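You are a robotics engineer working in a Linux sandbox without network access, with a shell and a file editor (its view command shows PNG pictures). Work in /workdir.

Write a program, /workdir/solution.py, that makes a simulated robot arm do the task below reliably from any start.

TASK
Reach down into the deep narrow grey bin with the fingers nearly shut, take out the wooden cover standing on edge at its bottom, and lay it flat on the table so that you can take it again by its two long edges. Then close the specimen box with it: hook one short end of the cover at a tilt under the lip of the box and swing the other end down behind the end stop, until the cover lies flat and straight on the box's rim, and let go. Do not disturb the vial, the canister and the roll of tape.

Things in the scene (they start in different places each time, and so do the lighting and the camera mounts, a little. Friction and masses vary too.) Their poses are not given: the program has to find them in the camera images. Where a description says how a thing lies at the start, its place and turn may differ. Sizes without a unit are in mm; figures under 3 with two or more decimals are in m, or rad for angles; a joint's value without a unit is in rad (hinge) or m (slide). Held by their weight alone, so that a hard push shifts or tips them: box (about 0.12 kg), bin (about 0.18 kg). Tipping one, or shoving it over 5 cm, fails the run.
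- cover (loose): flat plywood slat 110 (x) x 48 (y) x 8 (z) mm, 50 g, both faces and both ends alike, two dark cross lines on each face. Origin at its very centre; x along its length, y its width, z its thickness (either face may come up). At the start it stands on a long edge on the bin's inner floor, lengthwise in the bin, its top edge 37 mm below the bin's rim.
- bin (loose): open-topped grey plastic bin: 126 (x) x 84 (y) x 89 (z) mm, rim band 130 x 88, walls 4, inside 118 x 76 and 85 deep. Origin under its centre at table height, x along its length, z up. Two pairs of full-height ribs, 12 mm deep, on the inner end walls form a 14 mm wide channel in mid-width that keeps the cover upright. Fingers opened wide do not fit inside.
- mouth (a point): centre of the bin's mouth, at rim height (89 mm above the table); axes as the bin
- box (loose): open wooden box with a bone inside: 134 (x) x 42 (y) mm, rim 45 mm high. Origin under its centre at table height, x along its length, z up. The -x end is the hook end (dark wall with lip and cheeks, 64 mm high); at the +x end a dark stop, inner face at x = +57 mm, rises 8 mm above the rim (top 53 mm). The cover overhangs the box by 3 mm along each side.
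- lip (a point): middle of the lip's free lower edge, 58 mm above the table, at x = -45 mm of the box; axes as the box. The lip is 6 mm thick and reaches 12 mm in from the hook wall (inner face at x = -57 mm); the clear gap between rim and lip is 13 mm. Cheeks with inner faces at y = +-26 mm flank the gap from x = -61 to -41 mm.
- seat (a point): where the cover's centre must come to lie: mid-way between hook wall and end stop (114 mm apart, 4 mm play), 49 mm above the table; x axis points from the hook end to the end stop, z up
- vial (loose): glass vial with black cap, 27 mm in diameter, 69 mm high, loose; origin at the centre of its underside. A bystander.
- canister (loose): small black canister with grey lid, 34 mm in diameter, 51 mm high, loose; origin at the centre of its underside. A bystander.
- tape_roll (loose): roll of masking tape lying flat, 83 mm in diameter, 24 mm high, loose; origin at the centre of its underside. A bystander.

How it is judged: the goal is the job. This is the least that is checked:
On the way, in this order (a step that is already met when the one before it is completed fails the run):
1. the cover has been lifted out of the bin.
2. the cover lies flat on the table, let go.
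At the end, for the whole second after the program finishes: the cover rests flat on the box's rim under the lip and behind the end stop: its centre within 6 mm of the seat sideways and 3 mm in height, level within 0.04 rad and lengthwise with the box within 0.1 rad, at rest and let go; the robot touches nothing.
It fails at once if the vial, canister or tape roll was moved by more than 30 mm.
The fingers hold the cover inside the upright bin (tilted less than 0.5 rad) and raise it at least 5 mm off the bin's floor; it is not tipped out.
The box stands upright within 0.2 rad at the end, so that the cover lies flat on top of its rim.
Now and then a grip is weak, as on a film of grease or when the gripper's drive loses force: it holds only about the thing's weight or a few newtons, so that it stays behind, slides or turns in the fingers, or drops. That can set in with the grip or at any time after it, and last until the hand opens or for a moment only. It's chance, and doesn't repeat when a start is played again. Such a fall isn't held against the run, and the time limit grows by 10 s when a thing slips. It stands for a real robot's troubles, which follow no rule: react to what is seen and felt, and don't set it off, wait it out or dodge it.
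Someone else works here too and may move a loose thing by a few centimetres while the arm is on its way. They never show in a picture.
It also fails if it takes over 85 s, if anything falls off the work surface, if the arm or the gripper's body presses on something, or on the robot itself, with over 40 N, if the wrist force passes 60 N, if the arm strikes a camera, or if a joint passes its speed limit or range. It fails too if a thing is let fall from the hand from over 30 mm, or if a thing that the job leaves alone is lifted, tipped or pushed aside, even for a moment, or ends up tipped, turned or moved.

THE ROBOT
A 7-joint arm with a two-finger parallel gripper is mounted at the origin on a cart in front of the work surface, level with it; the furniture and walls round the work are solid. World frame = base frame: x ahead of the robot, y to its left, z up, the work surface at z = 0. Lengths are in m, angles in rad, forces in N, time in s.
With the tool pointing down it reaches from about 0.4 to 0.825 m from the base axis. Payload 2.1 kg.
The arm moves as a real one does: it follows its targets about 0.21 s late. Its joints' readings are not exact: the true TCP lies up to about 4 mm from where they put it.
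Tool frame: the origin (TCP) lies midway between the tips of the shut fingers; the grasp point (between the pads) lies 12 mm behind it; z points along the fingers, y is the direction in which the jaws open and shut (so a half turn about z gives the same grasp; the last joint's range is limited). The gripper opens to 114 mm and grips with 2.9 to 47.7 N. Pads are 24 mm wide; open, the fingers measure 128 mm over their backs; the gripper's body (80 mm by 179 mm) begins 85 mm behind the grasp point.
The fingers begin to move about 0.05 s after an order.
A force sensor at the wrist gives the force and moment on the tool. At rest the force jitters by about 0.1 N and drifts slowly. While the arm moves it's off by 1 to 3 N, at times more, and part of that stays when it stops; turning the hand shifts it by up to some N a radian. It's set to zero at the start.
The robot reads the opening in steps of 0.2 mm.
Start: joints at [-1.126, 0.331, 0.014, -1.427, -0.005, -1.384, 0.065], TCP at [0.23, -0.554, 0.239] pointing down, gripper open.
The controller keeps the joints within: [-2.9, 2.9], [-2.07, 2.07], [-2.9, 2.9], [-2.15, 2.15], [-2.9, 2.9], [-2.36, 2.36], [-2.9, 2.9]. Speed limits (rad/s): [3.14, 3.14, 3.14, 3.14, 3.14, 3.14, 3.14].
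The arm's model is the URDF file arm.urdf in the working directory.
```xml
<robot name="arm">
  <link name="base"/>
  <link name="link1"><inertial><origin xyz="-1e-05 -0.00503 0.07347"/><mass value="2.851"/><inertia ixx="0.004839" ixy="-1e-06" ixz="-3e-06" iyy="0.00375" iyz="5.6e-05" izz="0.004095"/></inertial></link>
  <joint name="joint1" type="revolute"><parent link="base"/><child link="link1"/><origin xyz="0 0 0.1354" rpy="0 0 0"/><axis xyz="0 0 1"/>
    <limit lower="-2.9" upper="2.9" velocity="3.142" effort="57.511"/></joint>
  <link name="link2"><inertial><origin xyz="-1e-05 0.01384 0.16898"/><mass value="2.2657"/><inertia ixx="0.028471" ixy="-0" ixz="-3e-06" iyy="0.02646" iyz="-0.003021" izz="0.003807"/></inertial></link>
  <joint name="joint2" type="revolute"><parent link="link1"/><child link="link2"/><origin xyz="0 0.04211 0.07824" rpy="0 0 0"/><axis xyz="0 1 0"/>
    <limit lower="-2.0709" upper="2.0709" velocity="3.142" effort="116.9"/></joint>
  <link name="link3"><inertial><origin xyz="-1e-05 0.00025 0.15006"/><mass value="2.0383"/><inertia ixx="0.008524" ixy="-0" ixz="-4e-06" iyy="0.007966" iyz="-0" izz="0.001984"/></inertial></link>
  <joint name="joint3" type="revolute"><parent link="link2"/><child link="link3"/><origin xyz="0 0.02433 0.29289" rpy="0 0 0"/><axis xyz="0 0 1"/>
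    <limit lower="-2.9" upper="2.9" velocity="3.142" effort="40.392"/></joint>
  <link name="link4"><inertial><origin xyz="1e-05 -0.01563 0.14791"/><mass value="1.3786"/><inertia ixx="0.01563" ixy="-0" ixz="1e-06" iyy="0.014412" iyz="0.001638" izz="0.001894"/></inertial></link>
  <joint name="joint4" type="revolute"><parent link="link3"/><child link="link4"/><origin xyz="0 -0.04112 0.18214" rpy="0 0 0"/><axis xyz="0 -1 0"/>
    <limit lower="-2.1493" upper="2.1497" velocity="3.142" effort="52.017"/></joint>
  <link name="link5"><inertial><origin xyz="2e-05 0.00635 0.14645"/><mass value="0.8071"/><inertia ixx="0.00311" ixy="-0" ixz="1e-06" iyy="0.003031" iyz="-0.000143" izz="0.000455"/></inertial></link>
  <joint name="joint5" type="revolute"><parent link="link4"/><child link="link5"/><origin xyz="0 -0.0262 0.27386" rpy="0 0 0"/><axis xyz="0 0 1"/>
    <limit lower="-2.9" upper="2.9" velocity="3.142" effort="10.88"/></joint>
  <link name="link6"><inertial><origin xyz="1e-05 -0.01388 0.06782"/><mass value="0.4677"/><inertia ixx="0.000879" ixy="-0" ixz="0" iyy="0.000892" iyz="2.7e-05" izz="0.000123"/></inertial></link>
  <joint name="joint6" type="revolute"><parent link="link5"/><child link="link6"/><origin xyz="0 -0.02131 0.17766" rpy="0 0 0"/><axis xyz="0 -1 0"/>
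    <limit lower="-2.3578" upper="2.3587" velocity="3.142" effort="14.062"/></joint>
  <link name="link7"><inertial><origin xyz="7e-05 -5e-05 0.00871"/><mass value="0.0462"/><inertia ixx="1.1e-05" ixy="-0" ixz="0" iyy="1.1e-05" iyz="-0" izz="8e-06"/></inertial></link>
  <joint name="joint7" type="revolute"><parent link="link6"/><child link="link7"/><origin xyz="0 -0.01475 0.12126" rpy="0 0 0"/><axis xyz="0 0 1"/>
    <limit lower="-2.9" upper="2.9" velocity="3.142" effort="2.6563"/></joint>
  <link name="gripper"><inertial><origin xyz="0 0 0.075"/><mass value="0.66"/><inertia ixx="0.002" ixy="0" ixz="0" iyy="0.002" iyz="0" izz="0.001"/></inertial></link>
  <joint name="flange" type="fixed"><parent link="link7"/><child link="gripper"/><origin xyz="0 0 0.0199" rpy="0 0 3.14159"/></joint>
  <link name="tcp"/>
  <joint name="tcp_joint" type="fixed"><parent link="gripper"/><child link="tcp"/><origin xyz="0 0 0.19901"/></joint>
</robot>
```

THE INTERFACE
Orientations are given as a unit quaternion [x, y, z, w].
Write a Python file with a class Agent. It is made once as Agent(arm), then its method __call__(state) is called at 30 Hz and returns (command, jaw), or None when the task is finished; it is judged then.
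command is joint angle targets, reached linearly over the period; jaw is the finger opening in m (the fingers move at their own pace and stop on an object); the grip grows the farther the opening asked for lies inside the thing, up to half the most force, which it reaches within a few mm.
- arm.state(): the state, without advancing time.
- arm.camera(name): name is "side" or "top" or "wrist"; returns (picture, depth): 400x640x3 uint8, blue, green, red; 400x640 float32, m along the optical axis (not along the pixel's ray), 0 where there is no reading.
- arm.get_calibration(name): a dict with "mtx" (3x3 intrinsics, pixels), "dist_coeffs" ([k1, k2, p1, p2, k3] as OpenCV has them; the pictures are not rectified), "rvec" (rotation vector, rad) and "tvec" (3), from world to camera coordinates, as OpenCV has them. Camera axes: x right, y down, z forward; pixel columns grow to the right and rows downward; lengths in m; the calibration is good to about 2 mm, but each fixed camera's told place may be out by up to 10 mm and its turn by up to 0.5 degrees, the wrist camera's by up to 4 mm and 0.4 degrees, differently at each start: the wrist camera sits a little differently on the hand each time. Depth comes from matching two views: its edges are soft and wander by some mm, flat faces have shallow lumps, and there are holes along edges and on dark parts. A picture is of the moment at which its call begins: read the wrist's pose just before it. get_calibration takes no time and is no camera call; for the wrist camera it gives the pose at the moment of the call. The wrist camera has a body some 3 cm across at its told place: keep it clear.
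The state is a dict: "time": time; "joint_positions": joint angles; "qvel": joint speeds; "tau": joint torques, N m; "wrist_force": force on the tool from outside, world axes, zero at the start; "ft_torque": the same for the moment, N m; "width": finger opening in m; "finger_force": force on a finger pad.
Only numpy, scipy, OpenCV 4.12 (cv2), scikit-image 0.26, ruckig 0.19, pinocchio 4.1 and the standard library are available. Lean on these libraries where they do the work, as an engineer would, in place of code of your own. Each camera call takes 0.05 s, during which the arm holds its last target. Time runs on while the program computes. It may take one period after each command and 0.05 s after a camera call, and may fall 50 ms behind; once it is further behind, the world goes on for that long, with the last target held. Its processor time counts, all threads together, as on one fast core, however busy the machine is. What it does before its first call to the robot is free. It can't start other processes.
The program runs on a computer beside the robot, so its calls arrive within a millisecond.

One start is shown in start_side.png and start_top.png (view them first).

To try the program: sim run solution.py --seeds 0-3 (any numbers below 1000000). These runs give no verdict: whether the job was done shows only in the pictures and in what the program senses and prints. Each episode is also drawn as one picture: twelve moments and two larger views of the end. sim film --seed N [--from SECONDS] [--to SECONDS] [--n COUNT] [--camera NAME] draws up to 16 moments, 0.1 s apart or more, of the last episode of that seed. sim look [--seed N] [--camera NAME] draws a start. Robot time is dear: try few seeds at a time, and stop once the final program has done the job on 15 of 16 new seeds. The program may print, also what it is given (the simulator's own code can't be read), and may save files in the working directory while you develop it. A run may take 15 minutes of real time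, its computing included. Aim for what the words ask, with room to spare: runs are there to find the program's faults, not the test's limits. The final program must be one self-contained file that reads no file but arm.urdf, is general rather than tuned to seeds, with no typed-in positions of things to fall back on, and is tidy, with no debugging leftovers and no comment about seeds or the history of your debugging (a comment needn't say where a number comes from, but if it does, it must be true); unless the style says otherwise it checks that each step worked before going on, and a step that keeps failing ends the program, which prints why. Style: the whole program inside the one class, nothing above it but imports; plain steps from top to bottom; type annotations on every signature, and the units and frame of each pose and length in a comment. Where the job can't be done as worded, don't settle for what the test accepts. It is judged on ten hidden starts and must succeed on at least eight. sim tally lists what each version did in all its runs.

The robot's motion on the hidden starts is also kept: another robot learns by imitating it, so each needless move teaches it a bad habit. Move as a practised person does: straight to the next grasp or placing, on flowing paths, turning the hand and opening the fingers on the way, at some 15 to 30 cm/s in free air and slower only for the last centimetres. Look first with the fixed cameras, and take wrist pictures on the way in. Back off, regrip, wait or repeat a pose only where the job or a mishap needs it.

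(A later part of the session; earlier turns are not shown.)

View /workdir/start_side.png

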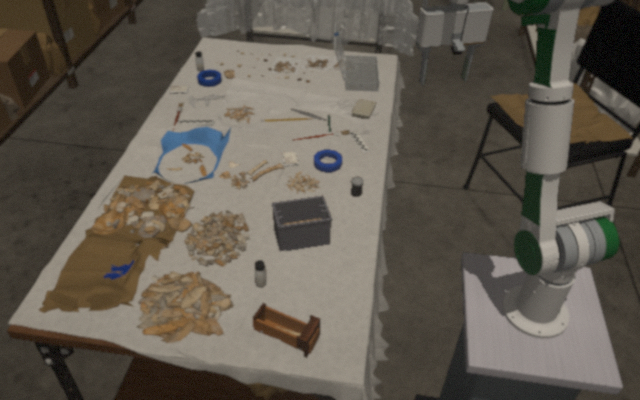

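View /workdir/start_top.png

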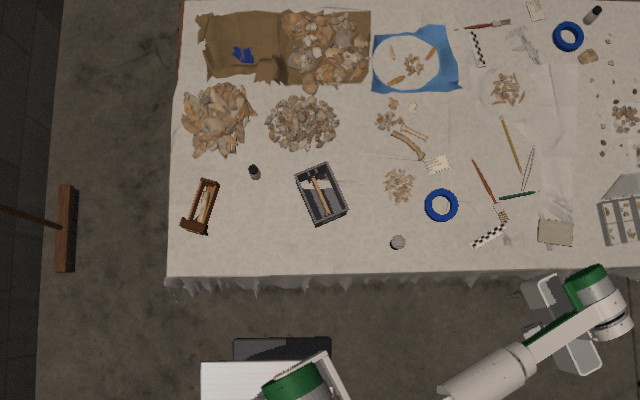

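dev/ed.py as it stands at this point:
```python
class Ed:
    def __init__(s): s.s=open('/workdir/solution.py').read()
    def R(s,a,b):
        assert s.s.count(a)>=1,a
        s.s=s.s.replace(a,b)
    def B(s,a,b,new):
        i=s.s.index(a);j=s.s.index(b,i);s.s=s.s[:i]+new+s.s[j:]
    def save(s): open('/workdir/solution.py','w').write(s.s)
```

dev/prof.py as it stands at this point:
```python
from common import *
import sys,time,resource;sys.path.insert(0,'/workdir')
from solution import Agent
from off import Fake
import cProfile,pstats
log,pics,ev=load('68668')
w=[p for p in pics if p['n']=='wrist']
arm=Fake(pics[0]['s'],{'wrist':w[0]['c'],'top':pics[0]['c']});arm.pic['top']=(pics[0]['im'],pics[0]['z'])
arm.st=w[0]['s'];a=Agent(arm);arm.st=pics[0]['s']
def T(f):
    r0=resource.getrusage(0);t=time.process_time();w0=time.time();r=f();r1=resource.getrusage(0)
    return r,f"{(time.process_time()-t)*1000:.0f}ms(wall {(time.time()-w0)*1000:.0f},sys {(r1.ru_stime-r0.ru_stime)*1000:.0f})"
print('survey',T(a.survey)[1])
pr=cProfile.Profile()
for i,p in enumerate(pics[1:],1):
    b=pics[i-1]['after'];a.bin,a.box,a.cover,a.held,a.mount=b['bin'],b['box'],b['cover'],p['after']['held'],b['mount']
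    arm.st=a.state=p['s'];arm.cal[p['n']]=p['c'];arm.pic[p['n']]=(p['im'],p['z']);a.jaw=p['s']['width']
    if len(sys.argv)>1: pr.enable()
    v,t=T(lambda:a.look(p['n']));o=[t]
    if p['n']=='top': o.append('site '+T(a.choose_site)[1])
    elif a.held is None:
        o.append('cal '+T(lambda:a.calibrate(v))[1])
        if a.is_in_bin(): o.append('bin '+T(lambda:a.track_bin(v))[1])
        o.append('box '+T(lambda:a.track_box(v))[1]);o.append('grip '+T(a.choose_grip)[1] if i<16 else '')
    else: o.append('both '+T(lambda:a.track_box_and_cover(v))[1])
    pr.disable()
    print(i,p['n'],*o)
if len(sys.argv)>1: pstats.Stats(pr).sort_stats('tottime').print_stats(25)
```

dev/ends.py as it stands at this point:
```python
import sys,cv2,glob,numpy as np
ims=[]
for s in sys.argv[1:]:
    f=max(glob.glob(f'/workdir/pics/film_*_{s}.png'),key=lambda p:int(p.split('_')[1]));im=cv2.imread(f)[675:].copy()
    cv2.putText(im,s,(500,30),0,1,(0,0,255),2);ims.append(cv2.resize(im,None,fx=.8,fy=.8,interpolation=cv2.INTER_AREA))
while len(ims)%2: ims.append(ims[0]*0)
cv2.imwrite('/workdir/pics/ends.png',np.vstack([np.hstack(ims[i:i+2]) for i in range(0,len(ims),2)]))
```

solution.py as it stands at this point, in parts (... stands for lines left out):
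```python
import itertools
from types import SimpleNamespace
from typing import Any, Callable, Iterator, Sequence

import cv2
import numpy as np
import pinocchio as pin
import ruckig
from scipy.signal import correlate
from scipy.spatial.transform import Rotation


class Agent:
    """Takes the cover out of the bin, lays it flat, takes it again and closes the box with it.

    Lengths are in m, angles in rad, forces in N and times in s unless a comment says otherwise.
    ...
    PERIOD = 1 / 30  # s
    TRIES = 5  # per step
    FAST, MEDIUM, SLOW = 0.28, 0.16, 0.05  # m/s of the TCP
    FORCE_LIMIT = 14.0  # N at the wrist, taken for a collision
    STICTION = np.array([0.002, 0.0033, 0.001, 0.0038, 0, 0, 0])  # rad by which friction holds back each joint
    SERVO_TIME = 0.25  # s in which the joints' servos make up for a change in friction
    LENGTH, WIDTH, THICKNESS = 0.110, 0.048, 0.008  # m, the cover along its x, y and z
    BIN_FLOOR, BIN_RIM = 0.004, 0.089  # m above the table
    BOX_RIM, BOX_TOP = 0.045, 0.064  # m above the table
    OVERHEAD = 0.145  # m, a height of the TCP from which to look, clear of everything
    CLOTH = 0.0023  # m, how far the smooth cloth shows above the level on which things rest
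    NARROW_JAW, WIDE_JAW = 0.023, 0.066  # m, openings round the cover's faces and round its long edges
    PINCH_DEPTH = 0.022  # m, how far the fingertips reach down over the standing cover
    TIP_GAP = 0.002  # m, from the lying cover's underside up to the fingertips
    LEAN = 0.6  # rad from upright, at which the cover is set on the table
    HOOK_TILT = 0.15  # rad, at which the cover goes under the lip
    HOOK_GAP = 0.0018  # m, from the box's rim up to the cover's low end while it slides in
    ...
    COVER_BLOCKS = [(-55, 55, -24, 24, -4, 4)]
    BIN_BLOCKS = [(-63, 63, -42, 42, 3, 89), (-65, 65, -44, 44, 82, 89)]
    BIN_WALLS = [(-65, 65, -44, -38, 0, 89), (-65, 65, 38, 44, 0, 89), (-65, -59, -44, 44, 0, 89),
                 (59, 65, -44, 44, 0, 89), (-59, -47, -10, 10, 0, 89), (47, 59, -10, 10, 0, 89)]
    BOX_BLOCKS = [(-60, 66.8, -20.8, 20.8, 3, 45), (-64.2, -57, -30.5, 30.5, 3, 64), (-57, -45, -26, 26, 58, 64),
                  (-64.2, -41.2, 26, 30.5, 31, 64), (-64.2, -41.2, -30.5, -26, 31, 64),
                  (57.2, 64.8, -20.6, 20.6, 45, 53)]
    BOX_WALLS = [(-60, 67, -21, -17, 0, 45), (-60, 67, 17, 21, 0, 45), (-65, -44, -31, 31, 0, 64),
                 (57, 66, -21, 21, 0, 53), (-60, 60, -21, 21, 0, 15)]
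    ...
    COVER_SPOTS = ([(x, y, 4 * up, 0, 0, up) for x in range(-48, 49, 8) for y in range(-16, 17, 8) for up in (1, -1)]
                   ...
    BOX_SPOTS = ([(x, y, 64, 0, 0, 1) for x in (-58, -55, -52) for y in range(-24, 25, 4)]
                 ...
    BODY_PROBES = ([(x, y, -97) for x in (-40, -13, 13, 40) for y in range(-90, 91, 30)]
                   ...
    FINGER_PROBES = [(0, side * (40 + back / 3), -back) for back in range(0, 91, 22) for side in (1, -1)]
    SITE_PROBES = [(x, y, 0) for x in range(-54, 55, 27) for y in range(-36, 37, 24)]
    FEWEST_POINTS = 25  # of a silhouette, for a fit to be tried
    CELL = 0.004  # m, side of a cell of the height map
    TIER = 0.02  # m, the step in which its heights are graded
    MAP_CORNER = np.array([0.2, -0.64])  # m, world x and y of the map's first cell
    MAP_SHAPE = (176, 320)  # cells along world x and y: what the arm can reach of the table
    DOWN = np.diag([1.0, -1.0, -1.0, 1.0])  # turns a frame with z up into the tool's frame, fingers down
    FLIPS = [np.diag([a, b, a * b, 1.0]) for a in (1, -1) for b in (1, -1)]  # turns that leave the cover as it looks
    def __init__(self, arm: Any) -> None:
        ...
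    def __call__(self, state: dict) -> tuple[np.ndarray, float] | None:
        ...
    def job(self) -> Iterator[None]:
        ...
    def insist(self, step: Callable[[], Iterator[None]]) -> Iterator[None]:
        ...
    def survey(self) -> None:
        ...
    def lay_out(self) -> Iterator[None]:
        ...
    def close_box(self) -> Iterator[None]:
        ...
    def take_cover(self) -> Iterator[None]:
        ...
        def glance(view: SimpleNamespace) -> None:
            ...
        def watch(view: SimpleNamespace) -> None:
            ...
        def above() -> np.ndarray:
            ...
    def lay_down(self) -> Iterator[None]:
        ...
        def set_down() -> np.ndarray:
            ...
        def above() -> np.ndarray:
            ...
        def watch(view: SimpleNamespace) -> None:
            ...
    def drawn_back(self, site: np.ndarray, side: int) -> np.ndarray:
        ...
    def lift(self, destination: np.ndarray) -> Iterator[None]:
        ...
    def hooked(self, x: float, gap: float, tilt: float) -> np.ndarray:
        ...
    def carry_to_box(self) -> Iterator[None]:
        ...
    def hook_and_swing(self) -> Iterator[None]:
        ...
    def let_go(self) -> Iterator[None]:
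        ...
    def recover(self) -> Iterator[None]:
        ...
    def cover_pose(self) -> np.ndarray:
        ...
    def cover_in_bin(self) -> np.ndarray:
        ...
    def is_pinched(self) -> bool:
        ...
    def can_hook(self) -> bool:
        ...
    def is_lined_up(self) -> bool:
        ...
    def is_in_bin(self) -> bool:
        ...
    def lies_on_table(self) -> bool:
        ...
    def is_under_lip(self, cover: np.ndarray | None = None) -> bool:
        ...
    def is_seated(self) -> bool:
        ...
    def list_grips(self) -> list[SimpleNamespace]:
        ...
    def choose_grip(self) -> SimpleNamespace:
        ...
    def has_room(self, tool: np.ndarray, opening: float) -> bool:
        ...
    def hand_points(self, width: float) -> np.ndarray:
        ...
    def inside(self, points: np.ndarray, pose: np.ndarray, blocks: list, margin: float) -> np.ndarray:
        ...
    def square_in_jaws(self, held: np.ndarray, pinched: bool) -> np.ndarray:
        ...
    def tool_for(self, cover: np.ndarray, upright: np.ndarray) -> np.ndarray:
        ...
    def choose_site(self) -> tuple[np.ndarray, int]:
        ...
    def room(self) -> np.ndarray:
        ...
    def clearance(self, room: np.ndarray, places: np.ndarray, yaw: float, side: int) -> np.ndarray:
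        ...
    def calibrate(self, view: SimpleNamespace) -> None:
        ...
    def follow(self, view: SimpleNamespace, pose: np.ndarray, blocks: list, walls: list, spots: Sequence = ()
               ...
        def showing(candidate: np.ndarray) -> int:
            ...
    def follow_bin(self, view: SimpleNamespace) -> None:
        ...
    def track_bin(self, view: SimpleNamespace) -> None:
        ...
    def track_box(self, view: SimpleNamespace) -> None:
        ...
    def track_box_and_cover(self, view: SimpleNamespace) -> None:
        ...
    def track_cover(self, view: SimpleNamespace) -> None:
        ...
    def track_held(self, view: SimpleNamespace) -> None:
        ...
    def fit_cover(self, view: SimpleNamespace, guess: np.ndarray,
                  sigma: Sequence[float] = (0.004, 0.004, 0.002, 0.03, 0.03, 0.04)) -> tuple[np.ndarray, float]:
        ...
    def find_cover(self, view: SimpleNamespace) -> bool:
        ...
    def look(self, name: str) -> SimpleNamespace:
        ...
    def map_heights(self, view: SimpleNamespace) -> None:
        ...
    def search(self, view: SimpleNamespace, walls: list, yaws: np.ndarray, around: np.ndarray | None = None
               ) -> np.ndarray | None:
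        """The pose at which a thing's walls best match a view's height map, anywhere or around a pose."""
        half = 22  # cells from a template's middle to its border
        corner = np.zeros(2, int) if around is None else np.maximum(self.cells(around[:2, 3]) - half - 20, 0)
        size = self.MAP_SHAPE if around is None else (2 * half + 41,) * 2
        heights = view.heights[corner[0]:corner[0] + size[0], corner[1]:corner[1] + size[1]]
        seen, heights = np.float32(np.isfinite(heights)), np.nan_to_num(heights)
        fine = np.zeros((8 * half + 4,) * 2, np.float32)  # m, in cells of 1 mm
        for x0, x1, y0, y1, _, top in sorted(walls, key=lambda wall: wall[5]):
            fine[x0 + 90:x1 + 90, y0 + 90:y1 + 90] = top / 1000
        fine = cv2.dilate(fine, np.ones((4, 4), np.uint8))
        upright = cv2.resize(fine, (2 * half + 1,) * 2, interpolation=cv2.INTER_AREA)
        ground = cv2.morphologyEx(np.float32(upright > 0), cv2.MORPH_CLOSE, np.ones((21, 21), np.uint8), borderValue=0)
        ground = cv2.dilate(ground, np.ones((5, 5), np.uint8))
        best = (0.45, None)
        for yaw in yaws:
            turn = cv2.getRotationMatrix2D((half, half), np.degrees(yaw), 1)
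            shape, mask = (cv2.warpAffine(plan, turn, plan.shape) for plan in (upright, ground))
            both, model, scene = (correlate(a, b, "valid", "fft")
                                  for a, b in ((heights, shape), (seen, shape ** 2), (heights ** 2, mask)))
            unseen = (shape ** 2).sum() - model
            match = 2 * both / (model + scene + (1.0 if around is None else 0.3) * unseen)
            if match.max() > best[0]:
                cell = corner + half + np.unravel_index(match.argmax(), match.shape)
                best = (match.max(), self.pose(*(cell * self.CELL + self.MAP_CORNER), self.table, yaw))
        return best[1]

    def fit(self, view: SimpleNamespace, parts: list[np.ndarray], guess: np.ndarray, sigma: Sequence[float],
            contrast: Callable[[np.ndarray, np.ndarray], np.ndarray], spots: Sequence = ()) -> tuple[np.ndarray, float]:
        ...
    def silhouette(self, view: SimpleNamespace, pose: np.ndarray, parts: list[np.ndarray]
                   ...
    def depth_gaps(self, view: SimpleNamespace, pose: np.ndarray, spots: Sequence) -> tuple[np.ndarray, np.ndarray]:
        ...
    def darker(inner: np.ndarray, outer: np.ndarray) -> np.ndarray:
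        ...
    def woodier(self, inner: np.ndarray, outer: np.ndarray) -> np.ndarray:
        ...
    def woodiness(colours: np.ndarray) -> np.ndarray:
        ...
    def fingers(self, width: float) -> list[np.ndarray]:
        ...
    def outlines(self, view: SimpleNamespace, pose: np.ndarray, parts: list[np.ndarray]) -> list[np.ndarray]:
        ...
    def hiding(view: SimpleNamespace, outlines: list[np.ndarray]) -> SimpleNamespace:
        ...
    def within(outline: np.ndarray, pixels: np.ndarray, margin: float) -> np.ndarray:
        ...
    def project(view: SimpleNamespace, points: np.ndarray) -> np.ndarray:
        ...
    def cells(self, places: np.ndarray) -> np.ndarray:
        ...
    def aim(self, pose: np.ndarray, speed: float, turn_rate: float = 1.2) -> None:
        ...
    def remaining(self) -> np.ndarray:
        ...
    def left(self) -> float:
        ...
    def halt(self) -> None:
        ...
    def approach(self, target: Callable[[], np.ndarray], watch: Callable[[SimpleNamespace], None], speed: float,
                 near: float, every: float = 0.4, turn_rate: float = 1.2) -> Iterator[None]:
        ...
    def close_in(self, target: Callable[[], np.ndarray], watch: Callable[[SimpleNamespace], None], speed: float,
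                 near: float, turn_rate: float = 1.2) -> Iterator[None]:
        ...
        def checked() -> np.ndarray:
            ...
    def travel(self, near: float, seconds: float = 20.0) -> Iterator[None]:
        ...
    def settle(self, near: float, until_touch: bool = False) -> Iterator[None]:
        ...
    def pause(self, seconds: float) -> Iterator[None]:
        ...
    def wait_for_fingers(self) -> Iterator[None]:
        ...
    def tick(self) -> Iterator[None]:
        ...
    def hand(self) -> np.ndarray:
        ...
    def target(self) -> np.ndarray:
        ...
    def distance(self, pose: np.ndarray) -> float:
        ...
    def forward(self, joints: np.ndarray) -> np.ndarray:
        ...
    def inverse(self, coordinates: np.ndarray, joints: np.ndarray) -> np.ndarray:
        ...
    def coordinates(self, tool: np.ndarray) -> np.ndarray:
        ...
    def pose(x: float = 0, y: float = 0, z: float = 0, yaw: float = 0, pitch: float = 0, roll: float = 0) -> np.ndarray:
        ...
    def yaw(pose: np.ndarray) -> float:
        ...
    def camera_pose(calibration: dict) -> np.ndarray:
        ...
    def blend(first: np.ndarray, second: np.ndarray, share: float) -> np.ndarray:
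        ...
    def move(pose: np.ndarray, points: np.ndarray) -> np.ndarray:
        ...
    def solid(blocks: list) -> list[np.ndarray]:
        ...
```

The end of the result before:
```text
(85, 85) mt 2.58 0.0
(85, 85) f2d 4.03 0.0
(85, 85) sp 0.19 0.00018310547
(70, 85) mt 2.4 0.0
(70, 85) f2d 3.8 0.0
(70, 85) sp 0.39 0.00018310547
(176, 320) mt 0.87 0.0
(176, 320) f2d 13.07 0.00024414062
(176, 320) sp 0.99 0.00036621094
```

```bash
cd /workdir && python3 - <<'E'
import sys;sys.path.insert(0,'dev')
from ed import Ed
e=Ed()
e.R("cv2.matchTemplate(a, b, cv2.TM_CCORR)",'correlate(a, b, "valid", "fft")')
e.R("from scipy.spatial.transform import Rotation","from scipy.signal import correlate\nfrom scipy.spatial.transform import Rotation")
e.save()
E
OPENBLAS_NUM_THREADS=1 python3 dev/prof.py | cut -c1-150 | sed -n '1p;4,5p;17p'; md5sum solution.py; sim run solution.py --seeds 200-203 && python3 dev/ends.py 200 201 202 203
```

View /workdir/pics/ends.png

```text
survey 289ms(wall 290,sys 20)
3 wrist 13ms(wall 13,sys 0) cal 7ms(wall 7,sys 0) bin 25ms(wall 25,sys 0) box 7ms(wall 7,sys 0) grip 2ms(wall 2,sys 0)
4 wrist 15ms(wall 15,sys 0) cal 6ms(wall 6,sys 0) bin 30ms(wall 30,sys 0) box 7ms(wall 7,sys 0) grip 1ms(wall 1,sys 0)
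16 wrist 14ms(wall 14,sys 0) both 34ms(wall 34,sys 0)
9e4f82b9614bf4e3149e0aae0cd99a87  solution.py
seed 200: ran (17.24 s, 0.66 s of it while the program computed)
  peaks (forces smoothed over 0.04 s; joint_speed as a share of its limit): {'wrist_N': 1.57, 'joint_speed': 0.48}
  printed:
    The box is closed.
seed 201: ran (16.6 s, 0.52 s of it while the program computed)
  peaks (forces smoothed over 0.04 s; joint_speed as a share of its limit): {'wrist_N': 2.39, 'joint_speed': 0.53}
  printed:
    The box is closed.
seed 202: ran (20.31 s, 1.26 s of it while the program computed)
  peaks (forces smoothed over 0.04 s; joint_speed as a share of its limit): {'wrist_N': 1.56, 'joint_speed': 0.41}
  printed:
    11.4 s, close_box: the cover slipped out of the fingers
    The box is closed.
seed 203: ran (18.14 s, 1.49 s of it while the program computed)
  peaks (forces smoothed over 0.04 s; joint_speed as a share of its limit): {'wrist_N': 3.83, 'joint_speed': 0.66}; upsets: ['box was moved 23 mm at 7.4 s']
  printed:
    The box is closed.
seed 200 drawn, picture: /workdir/pics/film_43_200.png
seed 201 drawn, picture: /workdir/pics/film_43_201.png
seed 202 drawn, picture: /workdir/pics/film_43_202.png
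seed 203 drawn, picture: /workdir/pics/film_43_203.png
4 run
```

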